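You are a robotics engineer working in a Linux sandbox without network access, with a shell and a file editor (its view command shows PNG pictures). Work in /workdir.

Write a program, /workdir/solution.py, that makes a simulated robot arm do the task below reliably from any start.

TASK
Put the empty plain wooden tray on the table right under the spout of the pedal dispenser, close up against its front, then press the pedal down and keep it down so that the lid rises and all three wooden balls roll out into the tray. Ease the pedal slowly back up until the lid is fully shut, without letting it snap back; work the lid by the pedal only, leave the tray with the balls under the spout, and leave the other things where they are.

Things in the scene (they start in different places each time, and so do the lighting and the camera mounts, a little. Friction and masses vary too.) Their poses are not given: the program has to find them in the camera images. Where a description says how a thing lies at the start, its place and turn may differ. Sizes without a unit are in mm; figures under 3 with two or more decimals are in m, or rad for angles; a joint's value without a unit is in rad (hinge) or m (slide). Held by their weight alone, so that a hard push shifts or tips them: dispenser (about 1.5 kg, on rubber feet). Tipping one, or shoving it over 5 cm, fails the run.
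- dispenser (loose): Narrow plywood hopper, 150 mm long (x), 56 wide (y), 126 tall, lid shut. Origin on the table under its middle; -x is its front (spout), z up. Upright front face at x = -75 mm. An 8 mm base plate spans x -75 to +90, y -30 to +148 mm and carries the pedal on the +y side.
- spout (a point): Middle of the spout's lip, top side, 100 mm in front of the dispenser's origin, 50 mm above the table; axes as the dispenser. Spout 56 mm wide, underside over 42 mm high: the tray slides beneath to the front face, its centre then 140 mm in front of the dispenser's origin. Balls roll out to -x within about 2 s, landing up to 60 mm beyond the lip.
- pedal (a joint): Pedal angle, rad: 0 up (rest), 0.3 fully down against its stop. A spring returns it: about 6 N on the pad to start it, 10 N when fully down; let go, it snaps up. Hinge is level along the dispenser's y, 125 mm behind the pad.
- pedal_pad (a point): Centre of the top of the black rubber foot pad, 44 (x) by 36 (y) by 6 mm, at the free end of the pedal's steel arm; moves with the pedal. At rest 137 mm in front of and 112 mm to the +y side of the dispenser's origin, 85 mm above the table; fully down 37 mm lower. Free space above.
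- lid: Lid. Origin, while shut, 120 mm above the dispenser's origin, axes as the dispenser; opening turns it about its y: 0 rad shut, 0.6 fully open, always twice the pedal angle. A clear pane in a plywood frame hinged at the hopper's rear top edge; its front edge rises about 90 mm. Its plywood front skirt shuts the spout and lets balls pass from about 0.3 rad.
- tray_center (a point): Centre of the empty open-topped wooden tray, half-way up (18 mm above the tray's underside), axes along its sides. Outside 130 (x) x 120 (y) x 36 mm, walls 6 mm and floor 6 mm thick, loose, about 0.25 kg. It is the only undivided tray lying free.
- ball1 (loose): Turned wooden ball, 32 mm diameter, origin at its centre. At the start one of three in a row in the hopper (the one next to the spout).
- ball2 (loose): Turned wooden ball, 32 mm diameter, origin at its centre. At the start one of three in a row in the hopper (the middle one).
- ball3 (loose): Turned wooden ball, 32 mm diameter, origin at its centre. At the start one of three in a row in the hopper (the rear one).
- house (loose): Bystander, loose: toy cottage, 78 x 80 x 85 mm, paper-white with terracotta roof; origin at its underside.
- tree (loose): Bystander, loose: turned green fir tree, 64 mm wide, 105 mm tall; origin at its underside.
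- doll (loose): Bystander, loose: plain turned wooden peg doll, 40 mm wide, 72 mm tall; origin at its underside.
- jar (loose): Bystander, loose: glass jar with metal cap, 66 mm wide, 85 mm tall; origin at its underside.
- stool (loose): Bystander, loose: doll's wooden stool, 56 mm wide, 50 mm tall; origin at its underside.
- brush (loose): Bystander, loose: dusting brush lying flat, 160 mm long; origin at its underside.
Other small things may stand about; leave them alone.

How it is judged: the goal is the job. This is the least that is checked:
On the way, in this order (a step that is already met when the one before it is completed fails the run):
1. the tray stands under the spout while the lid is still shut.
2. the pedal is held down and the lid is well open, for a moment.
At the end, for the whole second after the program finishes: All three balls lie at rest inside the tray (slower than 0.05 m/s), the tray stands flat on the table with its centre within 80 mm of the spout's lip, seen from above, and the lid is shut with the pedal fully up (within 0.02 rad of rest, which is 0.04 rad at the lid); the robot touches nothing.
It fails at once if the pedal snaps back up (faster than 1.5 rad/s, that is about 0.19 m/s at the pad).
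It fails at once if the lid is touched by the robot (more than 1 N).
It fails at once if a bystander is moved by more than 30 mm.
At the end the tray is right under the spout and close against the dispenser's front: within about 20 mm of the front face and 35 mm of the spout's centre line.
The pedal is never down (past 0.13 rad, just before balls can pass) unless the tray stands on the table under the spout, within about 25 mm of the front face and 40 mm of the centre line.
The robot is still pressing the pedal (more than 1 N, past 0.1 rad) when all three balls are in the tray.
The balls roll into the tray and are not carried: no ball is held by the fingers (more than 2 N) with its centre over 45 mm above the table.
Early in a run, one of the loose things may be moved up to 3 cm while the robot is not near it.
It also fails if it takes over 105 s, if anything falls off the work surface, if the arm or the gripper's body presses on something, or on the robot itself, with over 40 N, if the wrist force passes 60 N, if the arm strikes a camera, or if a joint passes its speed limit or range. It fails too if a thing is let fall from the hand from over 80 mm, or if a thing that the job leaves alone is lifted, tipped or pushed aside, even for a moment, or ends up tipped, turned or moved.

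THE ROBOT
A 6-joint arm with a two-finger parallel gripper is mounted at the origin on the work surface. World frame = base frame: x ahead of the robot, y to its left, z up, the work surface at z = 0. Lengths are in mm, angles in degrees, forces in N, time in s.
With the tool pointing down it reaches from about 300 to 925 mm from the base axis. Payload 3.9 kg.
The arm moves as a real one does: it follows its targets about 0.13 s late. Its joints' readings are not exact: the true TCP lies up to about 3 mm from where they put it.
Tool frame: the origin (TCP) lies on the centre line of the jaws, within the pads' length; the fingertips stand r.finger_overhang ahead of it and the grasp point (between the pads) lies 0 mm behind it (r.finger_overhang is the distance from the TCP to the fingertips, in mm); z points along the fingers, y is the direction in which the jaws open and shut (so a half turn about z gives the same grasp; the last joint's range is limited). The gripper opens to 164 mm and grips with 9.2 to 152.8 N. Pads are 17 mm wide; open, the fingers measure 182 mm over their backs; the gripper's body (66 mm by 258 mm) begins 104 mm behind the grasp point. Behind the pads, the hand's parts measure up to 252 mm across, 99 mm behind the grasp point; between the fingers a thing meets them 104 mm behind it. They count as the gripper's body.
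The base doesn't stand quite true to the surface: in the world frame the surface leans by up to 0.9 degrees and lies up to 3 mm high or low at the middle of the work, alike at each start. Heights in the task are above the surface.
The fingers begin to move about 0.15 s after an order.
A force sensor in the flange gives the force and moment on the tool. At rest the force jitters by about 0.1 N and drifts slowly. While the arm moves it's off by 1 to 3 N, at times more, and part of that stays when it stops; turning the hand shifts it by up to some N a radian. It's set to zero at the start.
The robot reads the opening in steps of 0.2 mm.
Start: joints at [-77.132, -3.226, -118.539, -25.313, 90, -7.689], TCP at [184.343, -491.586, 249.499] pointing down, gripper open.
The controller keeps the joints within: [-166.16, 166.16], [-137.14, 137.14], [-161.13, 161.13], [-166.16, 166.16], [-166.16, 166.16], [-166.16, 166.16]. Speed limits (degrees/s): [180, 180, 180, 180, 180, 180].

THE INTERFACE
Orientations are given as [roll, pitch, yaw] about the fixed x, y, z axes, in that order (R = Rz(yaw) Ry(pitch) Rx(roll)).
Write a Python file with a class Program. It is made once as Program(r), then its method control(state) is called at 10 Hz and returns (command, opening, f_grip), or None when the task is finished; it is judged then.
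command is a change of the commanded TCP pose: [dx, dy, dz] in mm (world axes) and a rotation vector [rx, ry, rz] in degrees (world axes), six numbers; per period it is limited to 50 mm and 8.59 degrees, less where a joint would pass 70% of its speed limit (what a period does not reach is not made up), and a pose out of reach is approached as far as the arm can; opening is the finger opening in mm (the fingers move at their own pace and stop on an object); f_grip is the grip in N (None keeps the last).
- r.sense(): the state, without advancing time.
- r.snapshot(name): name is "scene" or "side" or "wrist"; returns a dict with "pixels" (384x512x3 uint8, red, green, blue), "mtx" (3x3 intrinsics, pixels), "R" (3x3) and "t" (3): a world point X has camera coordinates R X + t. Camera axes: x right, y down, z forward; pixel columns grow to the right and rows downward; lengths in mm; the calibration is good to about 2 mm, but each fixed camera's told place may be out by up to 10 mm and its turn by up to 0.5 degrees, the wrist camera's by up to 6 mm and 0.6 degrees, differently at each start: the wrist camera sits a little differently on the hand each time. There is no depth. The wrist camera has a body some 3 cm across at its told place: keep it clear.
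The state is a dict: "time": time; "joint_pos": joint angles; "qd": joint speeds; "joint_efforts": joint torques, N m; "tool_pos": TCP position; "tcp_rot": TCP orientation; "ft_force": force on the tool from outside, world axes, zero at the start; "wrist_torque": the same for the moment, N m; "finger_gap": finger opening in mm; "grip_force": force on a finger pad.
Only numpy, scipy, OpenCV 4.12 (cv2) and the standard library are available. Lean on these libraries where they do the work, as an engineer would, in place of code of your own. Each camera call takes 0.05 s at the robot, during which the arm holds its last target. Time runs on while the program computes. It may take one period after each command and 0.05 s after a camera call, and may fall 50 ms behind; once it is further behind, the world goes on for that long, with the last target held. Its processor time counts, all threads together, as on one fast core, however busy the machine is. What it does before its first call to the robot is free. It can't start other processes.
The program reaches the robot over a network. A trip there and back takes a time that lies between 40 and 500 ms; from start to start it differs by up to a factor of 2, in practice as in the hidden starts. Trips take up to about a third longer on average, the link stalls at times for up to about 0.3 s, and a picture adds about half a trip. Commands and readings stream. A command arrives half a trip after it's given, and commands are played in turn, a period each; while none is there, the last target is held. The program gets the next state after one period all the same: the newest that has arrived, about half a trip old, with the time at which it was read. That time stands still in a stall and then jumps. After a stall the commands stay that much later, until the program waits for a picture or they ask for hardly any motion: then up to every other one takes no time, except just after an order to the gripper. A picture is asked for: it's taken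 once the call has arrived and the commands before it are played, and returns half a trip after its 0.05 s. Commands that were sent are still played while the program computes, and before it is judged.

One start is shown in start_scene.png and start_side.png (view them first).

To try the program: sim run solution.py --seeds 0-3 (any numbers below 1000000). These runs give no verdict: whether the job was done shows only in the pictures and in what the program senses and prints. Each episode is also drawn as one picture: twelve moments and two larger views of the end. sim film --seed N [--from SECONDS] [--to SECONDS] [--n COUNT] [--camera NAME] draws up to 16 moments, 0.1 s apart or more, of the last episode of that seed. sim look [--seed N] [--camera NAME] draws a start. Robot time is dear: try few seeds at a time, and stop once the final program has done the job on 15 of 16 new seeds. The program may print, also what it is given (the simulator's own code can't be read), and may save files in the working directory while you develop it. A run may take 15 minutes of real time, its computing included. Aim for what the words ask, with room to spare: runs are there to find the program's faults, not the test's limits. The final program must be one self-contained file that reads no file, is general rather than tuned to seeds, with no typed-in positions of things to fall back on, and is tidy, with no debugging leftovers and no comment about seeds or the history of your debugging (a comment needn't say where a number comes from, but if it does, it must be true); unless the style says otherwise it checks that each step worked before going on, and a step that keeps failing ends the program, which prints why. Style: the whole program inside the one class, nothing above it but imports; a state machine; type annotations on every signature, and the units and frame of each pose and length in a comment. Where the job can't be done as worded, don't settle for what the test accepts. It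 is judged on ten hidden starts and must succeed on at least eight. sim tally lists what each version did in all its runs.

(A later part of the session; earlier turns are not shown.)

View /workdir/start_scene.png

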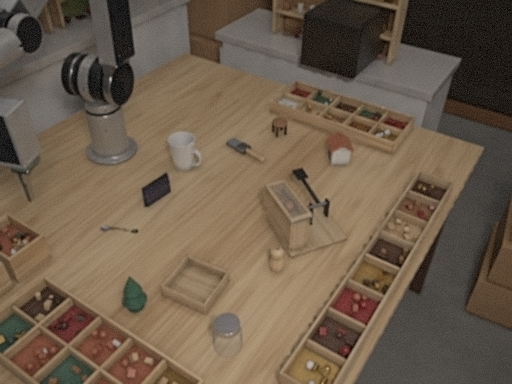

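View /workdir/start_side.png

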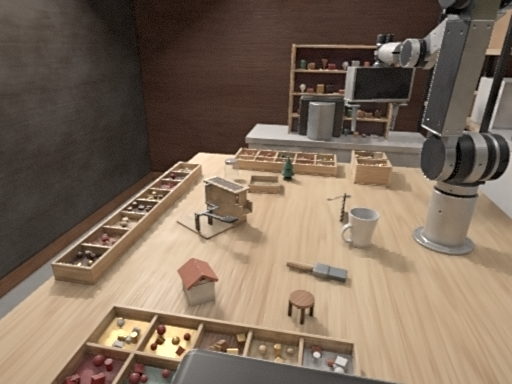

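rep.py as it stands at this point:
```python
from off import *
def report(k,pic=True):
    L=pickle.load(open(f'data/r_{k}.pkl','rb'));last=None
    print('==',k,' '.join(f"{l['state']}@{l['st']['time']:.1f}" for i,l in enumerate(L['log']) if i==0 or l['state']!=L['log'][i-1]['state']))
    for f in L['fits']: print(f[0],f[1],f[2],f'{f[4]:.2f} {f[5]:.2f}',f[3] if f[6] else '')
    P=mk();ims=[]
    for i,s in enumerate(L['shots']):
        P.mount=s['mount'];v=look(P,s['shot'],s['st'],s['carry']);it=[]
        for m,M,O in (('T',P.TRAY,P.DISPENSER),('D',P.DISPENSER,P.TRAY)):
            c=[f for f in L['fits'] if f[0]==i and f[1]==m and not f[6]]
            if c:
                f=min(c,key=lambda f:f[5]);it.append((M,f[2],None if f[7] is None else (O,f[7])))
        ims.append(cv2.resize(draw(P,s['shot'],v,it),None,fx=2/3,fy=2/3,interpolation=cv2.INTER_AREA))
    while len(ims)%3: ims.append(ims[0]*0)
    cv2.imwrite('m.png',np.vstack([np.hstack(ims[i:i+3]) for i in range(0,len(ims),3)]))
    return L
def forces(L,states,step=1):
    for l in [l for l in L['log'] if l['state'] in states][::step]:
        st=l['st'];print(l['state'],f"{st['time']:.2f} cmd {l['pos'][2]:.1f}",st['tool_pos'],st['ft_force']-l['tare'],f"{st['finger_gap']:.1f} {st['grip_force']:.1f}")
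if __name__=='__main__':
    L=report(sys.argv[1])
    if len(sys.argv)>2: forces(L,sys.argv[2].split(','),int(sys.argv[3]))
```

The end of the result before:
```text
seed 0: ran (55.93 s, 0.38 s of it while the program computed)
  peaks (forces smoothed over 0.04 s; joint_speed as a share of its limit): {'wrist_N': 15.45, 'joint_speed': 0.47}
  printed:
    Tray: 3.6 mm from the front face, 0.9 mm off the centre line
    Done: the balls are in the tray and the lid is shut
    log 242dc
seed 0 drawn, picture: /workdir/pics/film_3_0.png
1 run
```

```bash
cd /workdir; python3 rep.py 242dc feel_table,release_tray,leave_tray,slide_tray,feel_pedal,press_pedal,hold_pedal,check_end 2
```

View /workdir/m.png

View /workdir/pics/film_3_0.png

```text
== 242dc start@0.0 survey@0.0 measure_tray@3.8 reach_tray@11.7 close_fingers@12.9 lift_tray@15.6 measure_dispenser@16.2 lower_tray@20.6 begin_feeling_table@22.0 feel_table@24.3 slide_tray@27.7 release_tray@29.7 leave_tray@32.6 check_tray@33.3 reach_pedal@37.4 begin_feeling_pedal@38.6 feel_pedal@40.2 press_pedal@43.4 hold_pedal@43.8 check_end@48.5 end@54.4
0 D [682.42 -33.22   4.01   0.18   0.06 315.61] 0.76 0.73 
0 T [ 530.19 -307.31   -0.43   -0.01   -0.02   84.44] 0.53 1.17 
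0 T [ 525.82 -311.62   -0.49   -0.01    0.01  174.37] 1.00 0.34 
1 T [ 528.85 -334.25    0.11    0.01   -0.    174.6 ] 1.00 0.26 
1 T [ 533.29 -328.94    1.97    0.02   -0.02  264.92] 0.47 1.22 
2 T [ 533.86 -331.12   -0.6     0.02    0.03  174.4 ] 1.00 0.30 
2 T [ 530.56 -324.73    3.08    0.02    0.    264.35] 0.49 1.17 
3 T [ 528.93 -334.94   -0.03   -0.01    0.03  174.84] 0.98 0.33 
3 T [ 533.58 -329.65    2.66    0.01   -0.01  264.72] 0.44 1.25 
3 T [ 533.23 -335.4    -0.68    0.03    0.04  174.54] 0.99 0.36 [ 0.98  3.06  1.16 -0.15 -0.17 -0.1 ]
4 D [688.83 -34.74   4.82   0.42  -0.13 316.25] 0.98 0.28 
5 D [688.04 -35.16   3.45   0.42  -0.09 316.07] 0.92 0.43 
5 T [585.24  65.11   0.26   0.01  -0.   316.36] 0.98 0.26 
7 D [687.89 -34.82   2.99   0.5   -0.03 316.38] 0.90 0.42 
feel_table 24.34 cmd 38.2 [563.27  85.47  39.1 ] [ 0.08 -0.5   0.47] 120.0 15.0
feel_table 24.54 cmd 37.0 [563.22  85.48  39.02] [ 0.03 -0.01  0.44] 120.0 15.0
feel_table 24.74 cmd 36.3 [563.25  85.47  38.78] [-0.45 -0.26  0.67] 120.0 15.0
feel_table 24.94 cmd 35.1 [563.22  85.43  37.65] [-0.16  0.19  0.17] 120.0 15.0
feel_table 25.14 cmd 34.1 [563.18  85.44  36.6 ] [-0.19 -0.19  0.35] 120.0 15.0
feel_table 25.34 cmd 33.2 [563.19  85.44  35.73] [-0.49  0.31  0.28] 120.0 15.0
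feel_table 25.54 cmd 32.1 [563.16  85.43  34.6 ] [-0.31  0.05  0.71] 120.0 15.0
feel_table 25.74 cmd 31.3 [563.23  85.45  33.79] [0.01 0.25 1.04] 120.0 15.0
feel_table 25.94 cmd 30.2 [563.19  85.47  32.71] [-0.13 -0.14  0.66] 120.0 15.0
feel_table 26.14 cmd 29.3 [563.19  85.44  31.75] [-0.02 -0.14  0.65] 120.0 15.0
feel_table 26.34 cmd 28.3 [563.21  85.48  30.79] [-0.36 -0.32  0.28] 120.0 15.0
feel_table 26.54 cmd 27.2 [563.17  85.47  29.74] [-0.36  0.04  0.63] 120.0 15.0
feel_table 26.74 cmd 26.3 [563.16  85.44  28.76] [-0.54 -0.2   0.27] 120.0 15.0
feel_table 26.92 cmd 25.4 [563.2   85.47  27.9 ] [-0.39 -0.31  0.22] 120.0 15.0
feel_table 27.14 cmd 24.8 [563.2   85.46  26.81] [-0.22 -0.27  0.05] 120.0 15.0
feel_table 27.34 cmd 23.9 [563.2   85.46  26.38] [0.06 0.19 0.54] 120.0 15.0
feel_table 27.54 cmd 23.3 [563.4   85.53  25.85] [-0.43 -0.36  3.18] 120.0 15.0
slide_tray 27.74 cmd 23.3 [564.1   85.64  25.51] [-3.84 -1.17 12.61] 120.0 15.0
slide_tray 27.94 cmd 23.3 [564.64  85.73  25.36] [-5.13 -1.49 16.87] 120.0 15.0
slide_tray 28.14 cmd 23.3 [564.93  85.72  25.29] [-5.39 -1.28 17.88] 120.0 15.0
slide_tray 28.34 cmd 23.3 [564.92  85.71  25.24] [-5.17 -1.58 17.75] 120.0 15.0
slide_tray 28.54 cmd 23.3 [564.87  85.73  25.21] [-4.81 -1.89 17.41] 120.0 15.0
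slide_tray 28.74 cmd 23.3 [564.91  85.71  25.25] [-5.26 -1.94 17.55] 120.0 15.0
slide_tray 28.94 cmd 23.3 [564.88  85.7   25.22] [-4.92 -1.7  17.67] 120.0 15.0
slide_tray 29.14 cmd 23.3 [564.9   85.71  25.23] [-4.9  -1.86 17.62] 120.0 15.0
slide_tray 29.34 cmd 23.3 [564.89  85.69  25.24] [-5.06 -1.64 17.71] 120.0 15.0
slide_tray 29.53 cmd 23.3 [564.93  85.7   25.24] [-5.23 -1.64 17.42] 120.0 15.0
release_tray 29.74 cmd 24.6 [564.91  85.71  25.24] [-4.83 -1.57 17.62] 120.0 15.0
release_tray 29.94 cmd 26.8 [564.91  85.67  25.22] [-5.04 -1.68 17.41] 120.0 15.0
release_tray 30.14 cmd 27.2 [564.93  85.69  25.26] [-4.84 -1.65 17.28] 120.0 15.0
release_tray 30.34 cmd 27.2 [563.63  85.68  25.46] [0.81 0.21 3.41] 120.0 15.0
release_tray 30.54 cmd 27.2 [562.7   85.65  26.13] [ 0.2  -0.06  0.24] 120.0 15.0
release_tray 30.74 cmd 27.2 [562.56  85.29  26.54] [-0.83  0.74 -0.01] 120.0 15.0
release_tray 30.94 cmd 27.2 [565.69  82.98  27.69] [-0.91 -0.13  0.74] 120.0 15.0
release_tray 31.14 cmd 27.2 [569.24  79.64  27.56] [-0.38  0.45  0.52] 120.0 15.0
release_tray 31.34 cmd 27.2 [572.71  76.35  27.39] [-0.82  0.17  0.38] 120.0 15.0
release_tray 31.54 cmd 27.2 [576.17  73.03  27.34] [-0.58  0.46  0.63] 120.0 15.0
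release_tray 31.74 cmd 26.5 [579.62  69.73  27.33] [-0.62  0.62  0.41] 120.0 15.0
release_tray 31.94 cmd 25.7 [582.98  66.47  27.28] [-0.21  0.32 -0.13] 120.0 15.0
release_tray 32.14 cmd 25.7 [585.18  64.38  27.3 ] [-0.47  0.07  0.43] 120.0 15.0
release_tray 32.34 cmd 25.7 [585.25  64.05  26.53] [-0.54  0.33  0.09] 120.0 15.0
release_tray 32.54 cmd 25.7 [585.55  64.05  25.96] [-0.68  0.44  0.26] 120.0 15.0
leave_tray 32.74 cmd 25.7 [585.75  64.06  25.92] [-0.46  0.47  0.28] 120.0 15.0
leave_tray 32.94 cmd 25.7 [585.75  64.02  25.94] [-0.83  0.27  0.35] 120.0 15.0
leave_tray 33.14 cmd 25.7 [585.95  64.05  26.1 ] [-0.51  0.22  3.23] 130.0 0.0
feel_pedal 40.24 cmd 110.4 [666.71 140.11 111.39] [-0.09  0.05 -0.04] 0.4 0.0
feel_pedal 40.44 cmd 109.2 [666.61 140.13 111.25] [-0.22 -0.19 -0.03] 0.4 0.0
feel_pedal 40.64 cmd 108.5 [666.61 140.12 110.98] [-0.11  0.3   0.24] 0.4 0.0
feel_pedal 40.83 cmd 107.4 [666.58 140.13 109.88] [-0.36  0.43 -0.08] 0.4 0.0
feel_pedal 41.04 cmd 106.3 [666.56 140.14 108.83] [-0.53  0.54  0.6 ] 0.4 0.0
feel_pedal 41.24 cmd 105.4 [666.59 140.14 107.94] [0.05 0.26 0.35] 0.4 0.0
feel_pedal 41.44 cmd 104.3 [666.53 140.12 106.79] [0.03 0.43 0.16] 0.4 0.0
feel_pedal 41.64 cmd 103.4 [666.57 140.14 105.95] [-0.21  0.16  0.33] 0.4 0.0
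feel_pedal 41.84 cmd 102.4 [666.58 140.14 104.88] [-0.34  0.08  0.08] 0.4 0.0
feel_pedal 42.04 cmd 101.4 [666.58 140.09 103.94] [ 0.11 -0.08 -0.04] 0.4 0.0
feel_pedal 42.24 cmd 100.4 [666.57 140.13 102.93] [ 0.28 -0.04 -0.04] 0.4 0.0
feel_pedal 42.44 cmd 99.4 [666.55 140.14 101.89] [-0.13 -0.31  0.58] 0.4 0.0
feel_pedal 42.64 cmd 98.5 [666.59 140.09 100.98] [-0.05 -0.34  0.14] 0.4 0.0
feel_pedal 42.84 cmd 97.4 [666.58 140.16  99.93] [0.25 0.2  0.69] 0.4 0.0
feel_pedal 43.04 cmd 96.4 [666.55 140.14  98.95] [-0.25  0.12  0.38] 0.4 0.0
feel_pedal 43.24 cmd 95.5 [666.59 140.13  97.96] [-0.23  0.08  0.53] 0.4 0.1
press_pedal 43.44 cmd 95.5 [666.76 140.19  97.37] [-4.45  0.49  6.47] 0.4 2.9
press_pedal 43.64 cmd 95.5 [666.63 140.35  96.35] [-5.03  0.9   7.08] 0.4 2.9
hold_pedal 43.84 cmd 93.3 [666.6  140.38  95.95] [-5.65  1.23  7.01] 0.4 2.9
hold_pedal 44.04 cmd 89.1 [666.58 140.39  95.89] [-5.52  1.09  7.02] 0.4 3.0
hold_pedal 44.24 cmd 84.8 [666.71 140.43  95.17] [-4.76  0.89  7.07] 0.4 3.0
hold_pedal 44.44 cmd 80.6 [666.71 140.61  92.06] [-5.32  3.17  6.6 ] 0.4 3.1
hold_pedal 44.64 cmd 76.3 [666.73 140.84  87.92] [-5.    2.55  7.49] 0.4 3.3
hold_pedal 44.84 cmd 72.1 [666.7  141.02  83.66] [-5.74  3.78  7.51] 0.4 3.6
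hold_pedal 45.04 cmd 67.8 [667.09 141.02  79.77] [-2.68  1.26  7.53] 0.4 3.7
hold_pedal 45.24 cmd 64.3 [667.34 140.99  75.78] [-3.89  1.66  8.98] 0.4 4.3
hold_pedal 45.44 cmd 63.6 [667.33 141.06  71.55] [-4.01  3.51  8.86] 0.4 4.6
hold_pedal 45.64 cmd 63.6 [667.37 141.04  67.47] [-3.88  3.78  8.99] 0.4 4.7
hold_pedal 45.84 cmd 63.6 [667.44 141.03  65.24] [-3.56  2.87  9.66] 0.4 4.8
hold_pedal 46.04 cmd 63.6 [667.45 141.01  64.97] [-3.47  2.86  9.49] 0.4 4.8
hold_pedal 46.24 cmd 63.6 [667.45 141.06  64.98] [-3.59  2.86  9.6 ] 0.4 4.8
hold_pedal 46.44 cmd 63.6 [667.44 141.07  64.96] [-3.64  3.04  9.79] 0.4 4.8
hold_pedal 46.64 cmd 63.6 [667.44 141.04  64.96] [-3.61  2.72  9.64] 0.4 4.8
hold_pedal 46.84 cmd 63.6 [667.43 141.09  64.95] [-3.65  3.19  9.58] 0.4 4.8
hold_pedal 47.04 cmd 63.6 [667.44 141.04  64.96] [-3.56  3.04  9.66] 0.4 4.8
hold_pedal 47.24 cmd 63.6 [667.48 141.05  65.02] [-3.62  3.15  9.43] 0.4 4.8
hold_pedal 47.44 cmd 63.6 [667.43 141.07  64.96] [-3.45  3.02  9.55] 0.4 4.8
hold_pedal 47.64 cmd 63.6 [667.4  141.05  64.95] [-3.22  3.11  9.45] 0.4 4.8
hold_pedal 47.84 cmd 63.6 [667.46 141.02  64.98] [-3.58  3.18  9.6 ] 0.4 4.8
check_end 48.52 cmd 63.6 [667.47 141.06  64.98] [-3.42  3.03  9.43] 0.4 4.8
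check_end 48.72 cmd 63.6 [667.46 141.07  64.98] [-3.86  2.74  9.54] 0.4 4.8
check_end 48.92 cmd 64.1 [667.46 141.03  64.98] [-3.57  3.    9.4 ] 0.4 4.8
check_end 49.12 cmd 66.8 [667.44 141.04  64.96] [-3.47  2.96  9.85] 0.4 4.8
check_end 49.31 cmd 70.0 [667.45 141.05  64.97] [-3.79  3.1   9.69] 0.4 4.8
check_end 49.52 cmd 73.2 [667.23 140.99  65.94] [0.51 3.25 9.06] 0.4 4.6
check_end 49.71 cmd 76.4 [667.17 141.06  68.87] [0.91 3.87 8.6 ] 0.4 4.6
check_end 49.92 cmd 79.6 [667.13 141.04  72.13] [0.96 3.3  8.12] 0.4 4.4
check_end 50.12 cmd 82.8 [667.16 140.98  75.32] [2.21 2.16 7.93] 0.4 4.2
check_end 50.32 cmd 86.0 [667.24 140.87  78.56] [3.06 1.51 6.94] 0.4 3.7
check_end 50.52 cmd 89.2 [667.3  140.67  81.71] [3.63 0.85 5.61] 0.4 3.4
check_end 50.72 cmd 92.4 [667.44 140.41  85.  ] [ 4.79 -0.29  5.52] 0.4 3.2
check_end 50.92 cmd 95.6 [667.38 140.18  88.1 ] [ 4.38 -1.1   5.36] 0.4 3.0
check_end 51.12 cmd 98.8 [667.32 140.    89.63] [ 3.94 -2.19  5.07] 0.4 2.9
check_end 51.31 cmd 102.0 [667.22 139.8   92.15] [ 4.51 -2.73  4.72] 0.4 2.8
check_end 51.52 cmd 103.6 [667.16 139.49  95.34] [ 4.72 -3.14  4.18] 0.4 2.7
check_end 51.72 cmd 113.4 [666.21 139.72  97.67] [ 0.91 -0.92  0.5 ] 0.4 0.6
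check_end 51.92 cmd 136.2 [665.93 139.98 100.85] [-0.53 -0.3  -0.64] 0.4 0.0
check_end 52.12 cmd 165.5 [666.27 140.05 103.86] [-0.7  -0.38 -1.57] 0.4 0.0
check_end 52.32 cmd 181.7 [666.38 140.03 113.86] [-0.6  -0.59 -1.12] 0.4 0.0
check_end 52.52 cmd 187.9 [666.62 140.03 136.55] [-0.25 -0.21 -1.07] 0.4 0.0
check_end 52.72 cmd 202.5 [667.06 140.08 164.56] [-0.12  0.77 -0.25] 0.4 0.0
check_end 52.92 cmd 217.1 [666.82 140.07 180.91] [-0.13 -0.49  0.34] 0.4 0.0
check_end 53.12 cmd 220.0 [666.32 138.86 188.14] [-0.39  0.39 -0.34] 0.4 0.0
check_end 53.32 cmd 220.0 [666.93 132.18 202.28] [-0.17  0.17 -0.18] 0.4 0.0
check_end 53.52 cmd 220.0 [667.58 125.37 216.42] [ 0.47 -0.55  0.5 ] 0.4 0.0
check_end 53.72 cmd 220.0 [667.4  123.57 219.89] [-0.32  0.01 -0.85] 0.4 0.0
```

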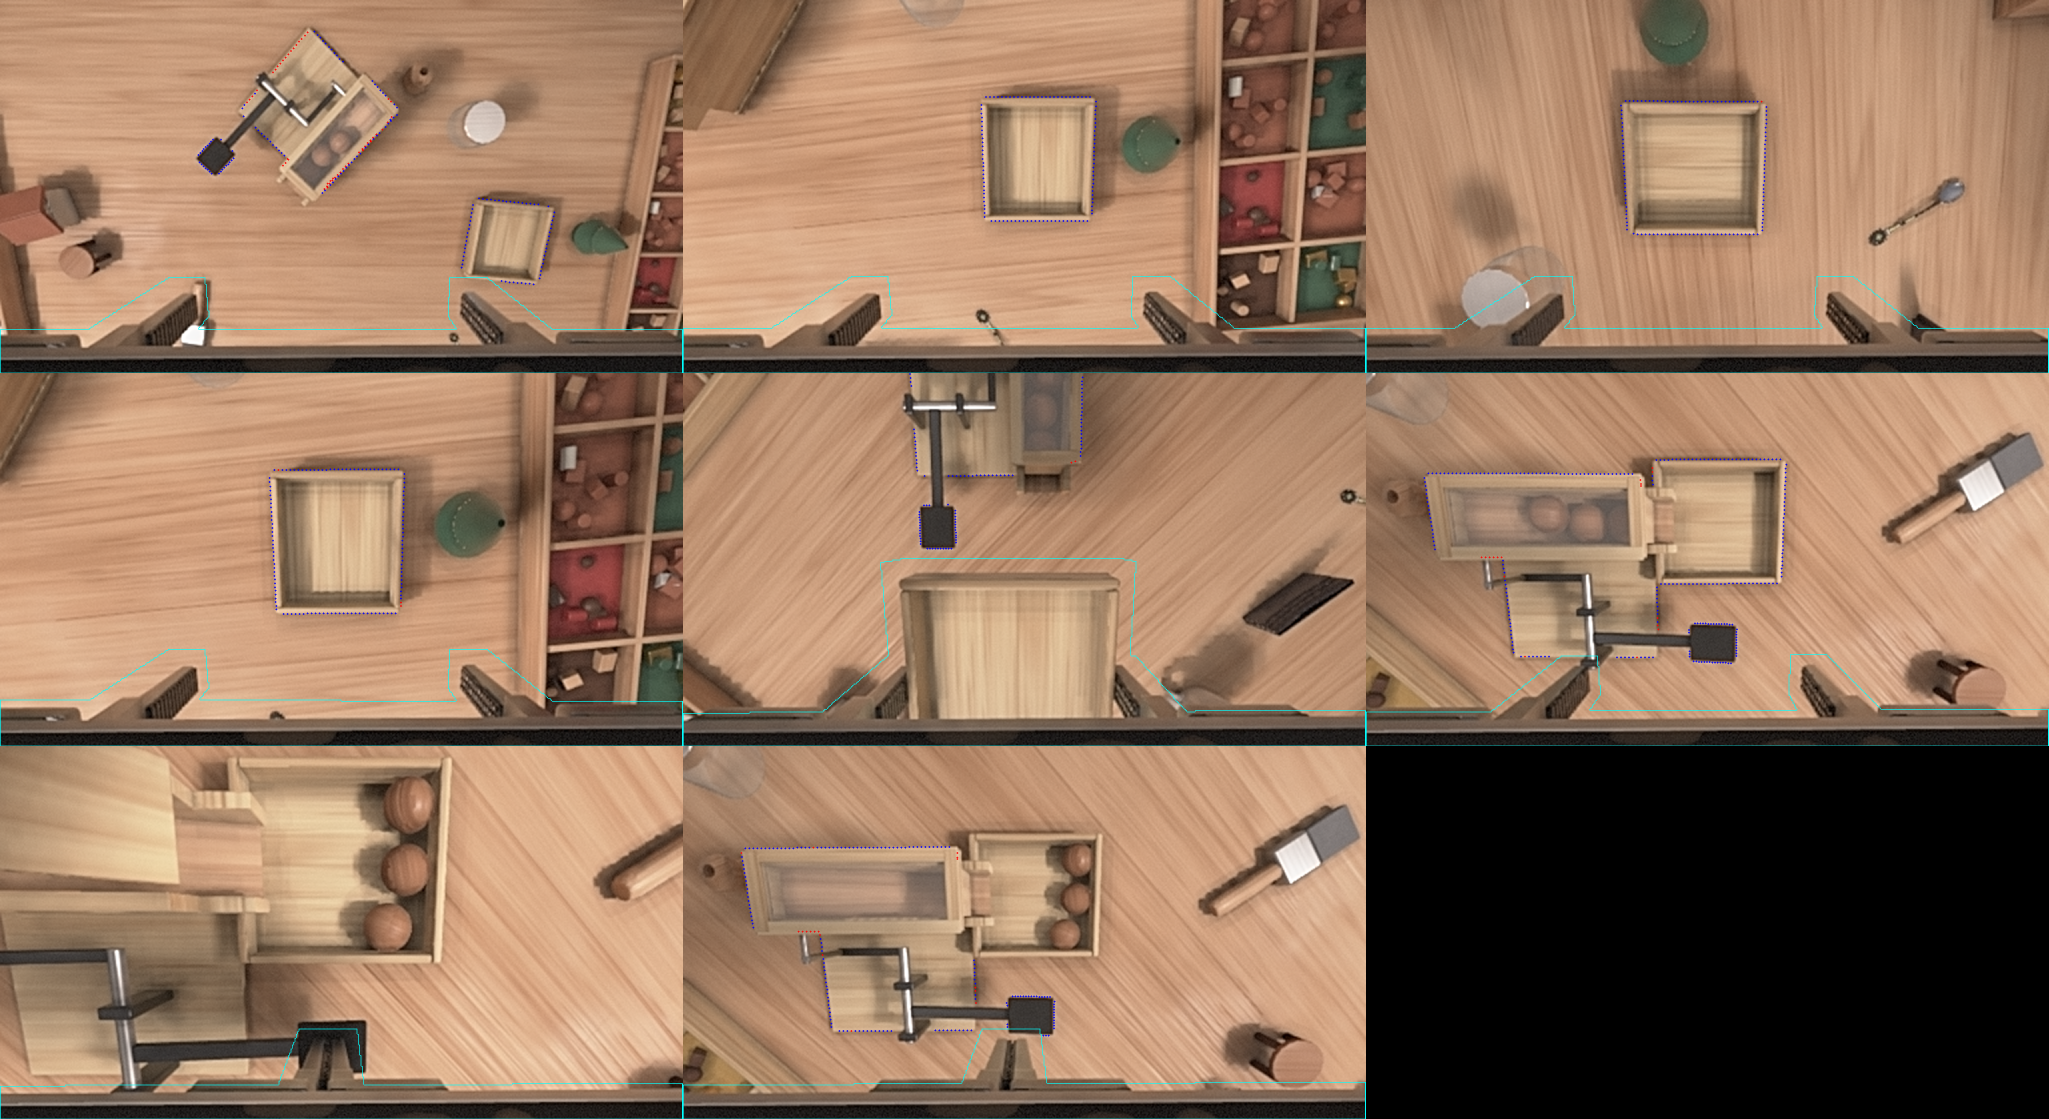

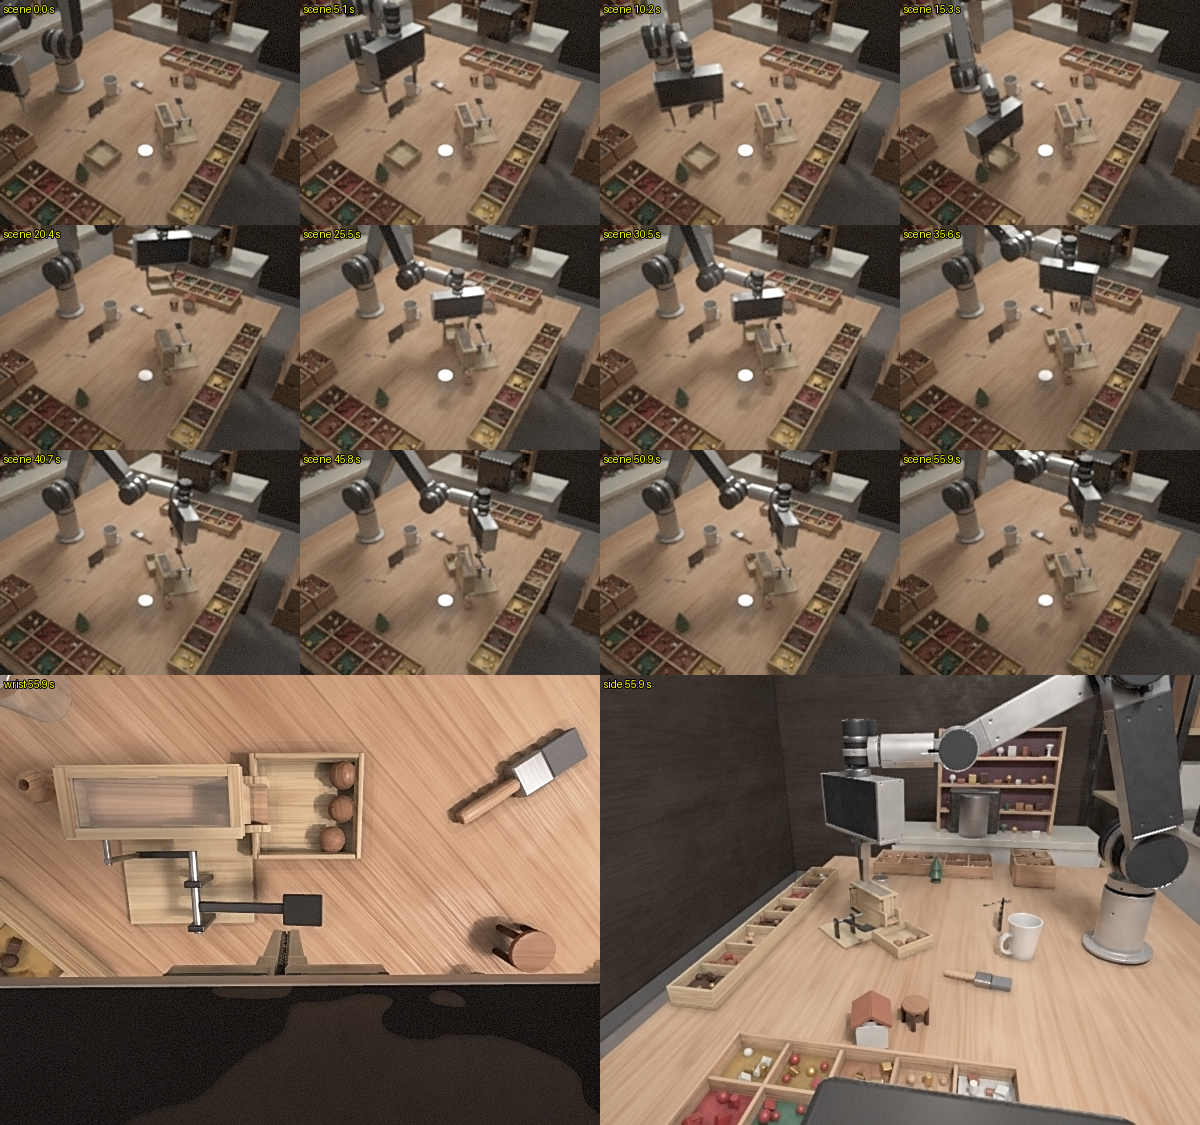

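```bash
cd /workdir; for s in $(seq 6 29); do sim look --seed $s; done | awk '{print $2}' > looks.txt; python3 - <<'E'
import cv2,numpy as np,pickle
d=pickle.load(open('data/p0.pkl','rb'))['scene']
Pm=d['mtx']@np.c_[d['R'],d['t']]
H=Pm@np.array([[0,-2.2,950],[-2.2,0,550],[0,0,0],[0,0,1.]])
ims=[cv2.imread(l.strip())[100:384,90:430] for l in open('looks.txt')]
cv2.imwrite('m.png',np.vstack([np.hstack(ims[i:i+6]) for i in range(0,24,6)]))
E
```

View /workdir/m.png

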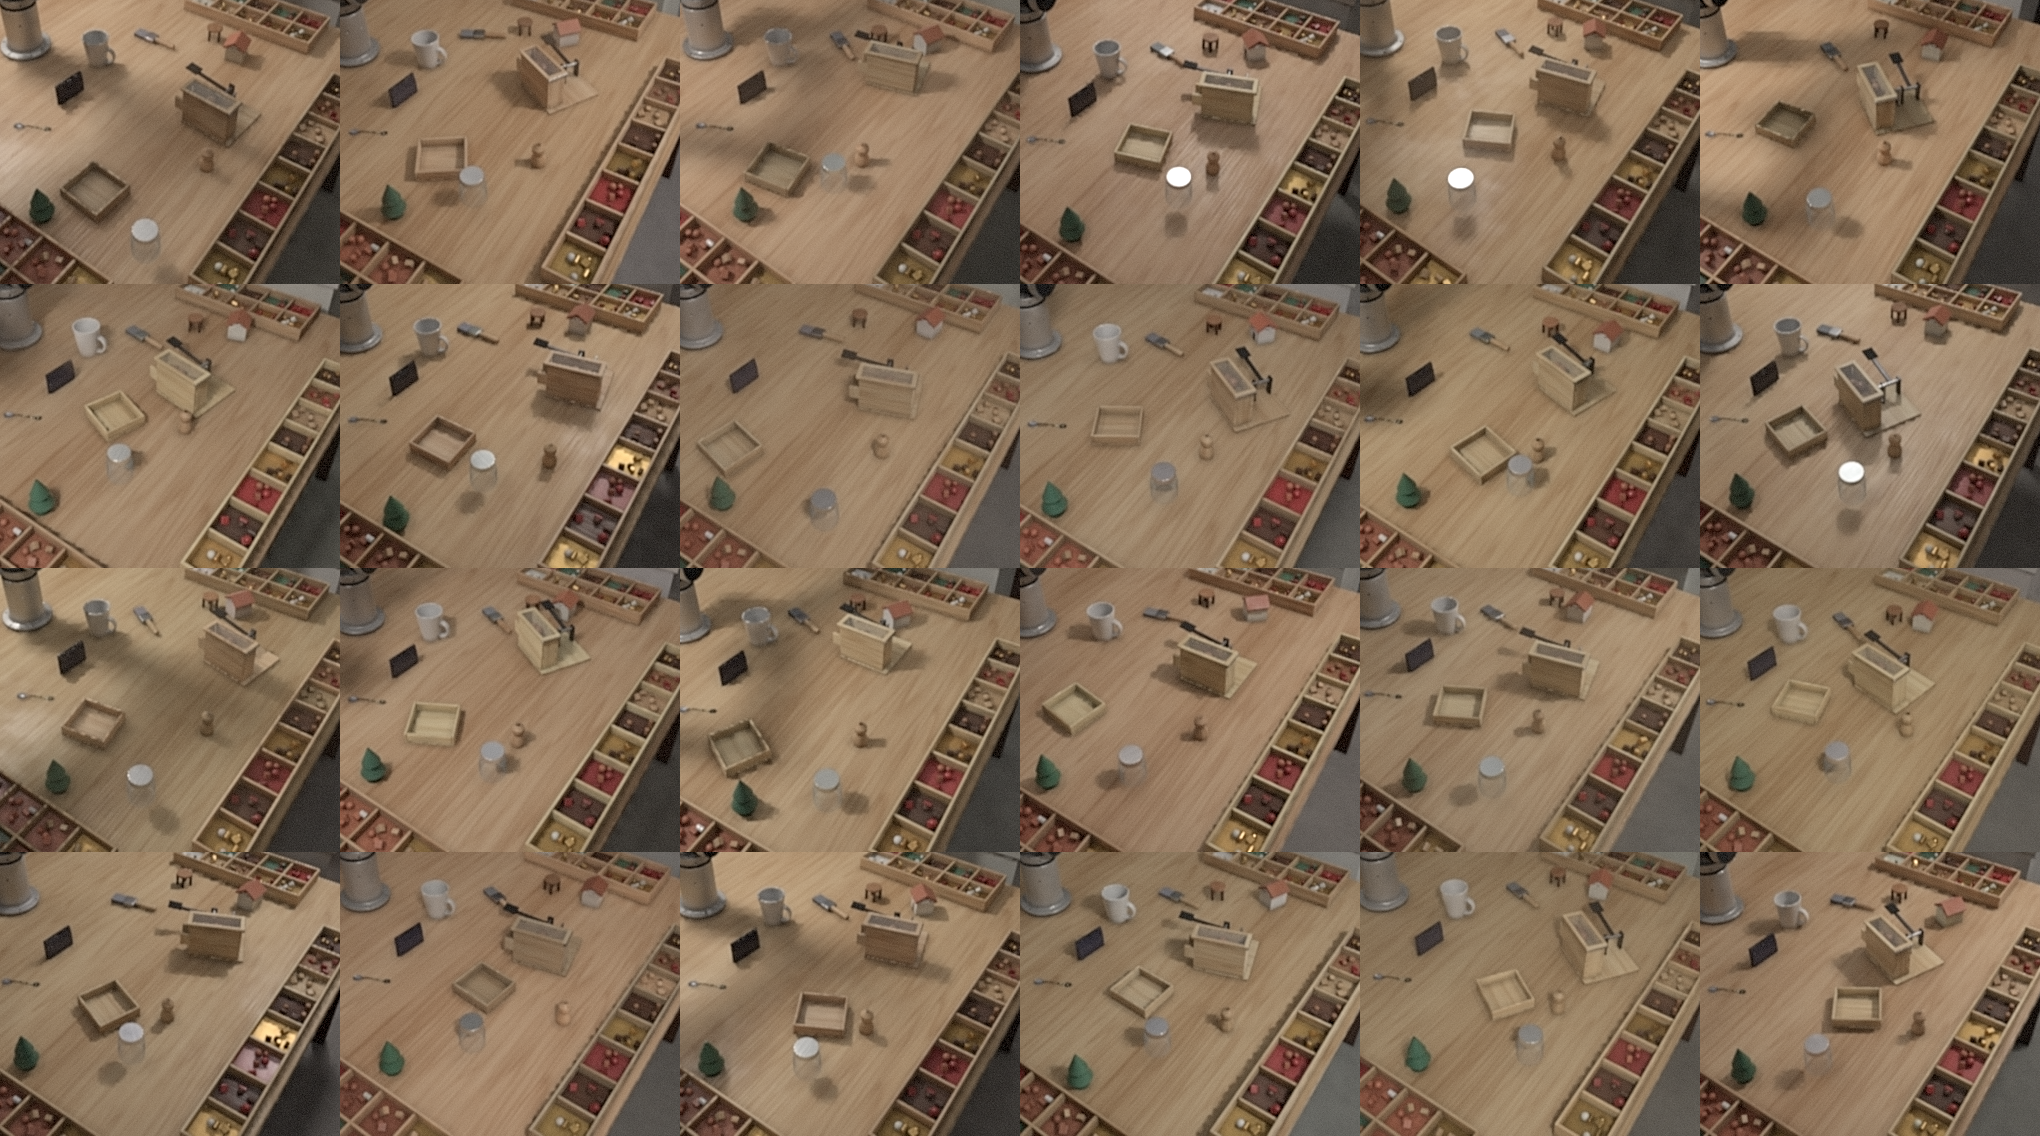

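```bash
cd /workdir; python3 - <<'E'
import cv2,numpy as np,pickle
ims=[]
for l in open('looks.txt'):
    rgb=cv2.imread(l.strip())[100:384,90:430,::-1].astype(np.float32)
    g=cv2.cvtColor(rgb,cv2.COLOR_RGB2GRAY);s=rgb+(cv2.GaussianBlur(g,(0,0),2)-g)[...,None]
    t=np.log(np.maximum(s,0)+5)@np.array([-1,2,-1],np.float32)
    ims.append(np.clip((t-np.median(t))*1100+128,0,255).astype(np.uint8))
cv2.imwrite('m.png',np.vstack([np.hstack(ims[i:i+6]) for i in range(0,24,6)]))
E
```

View /workdir/m.png

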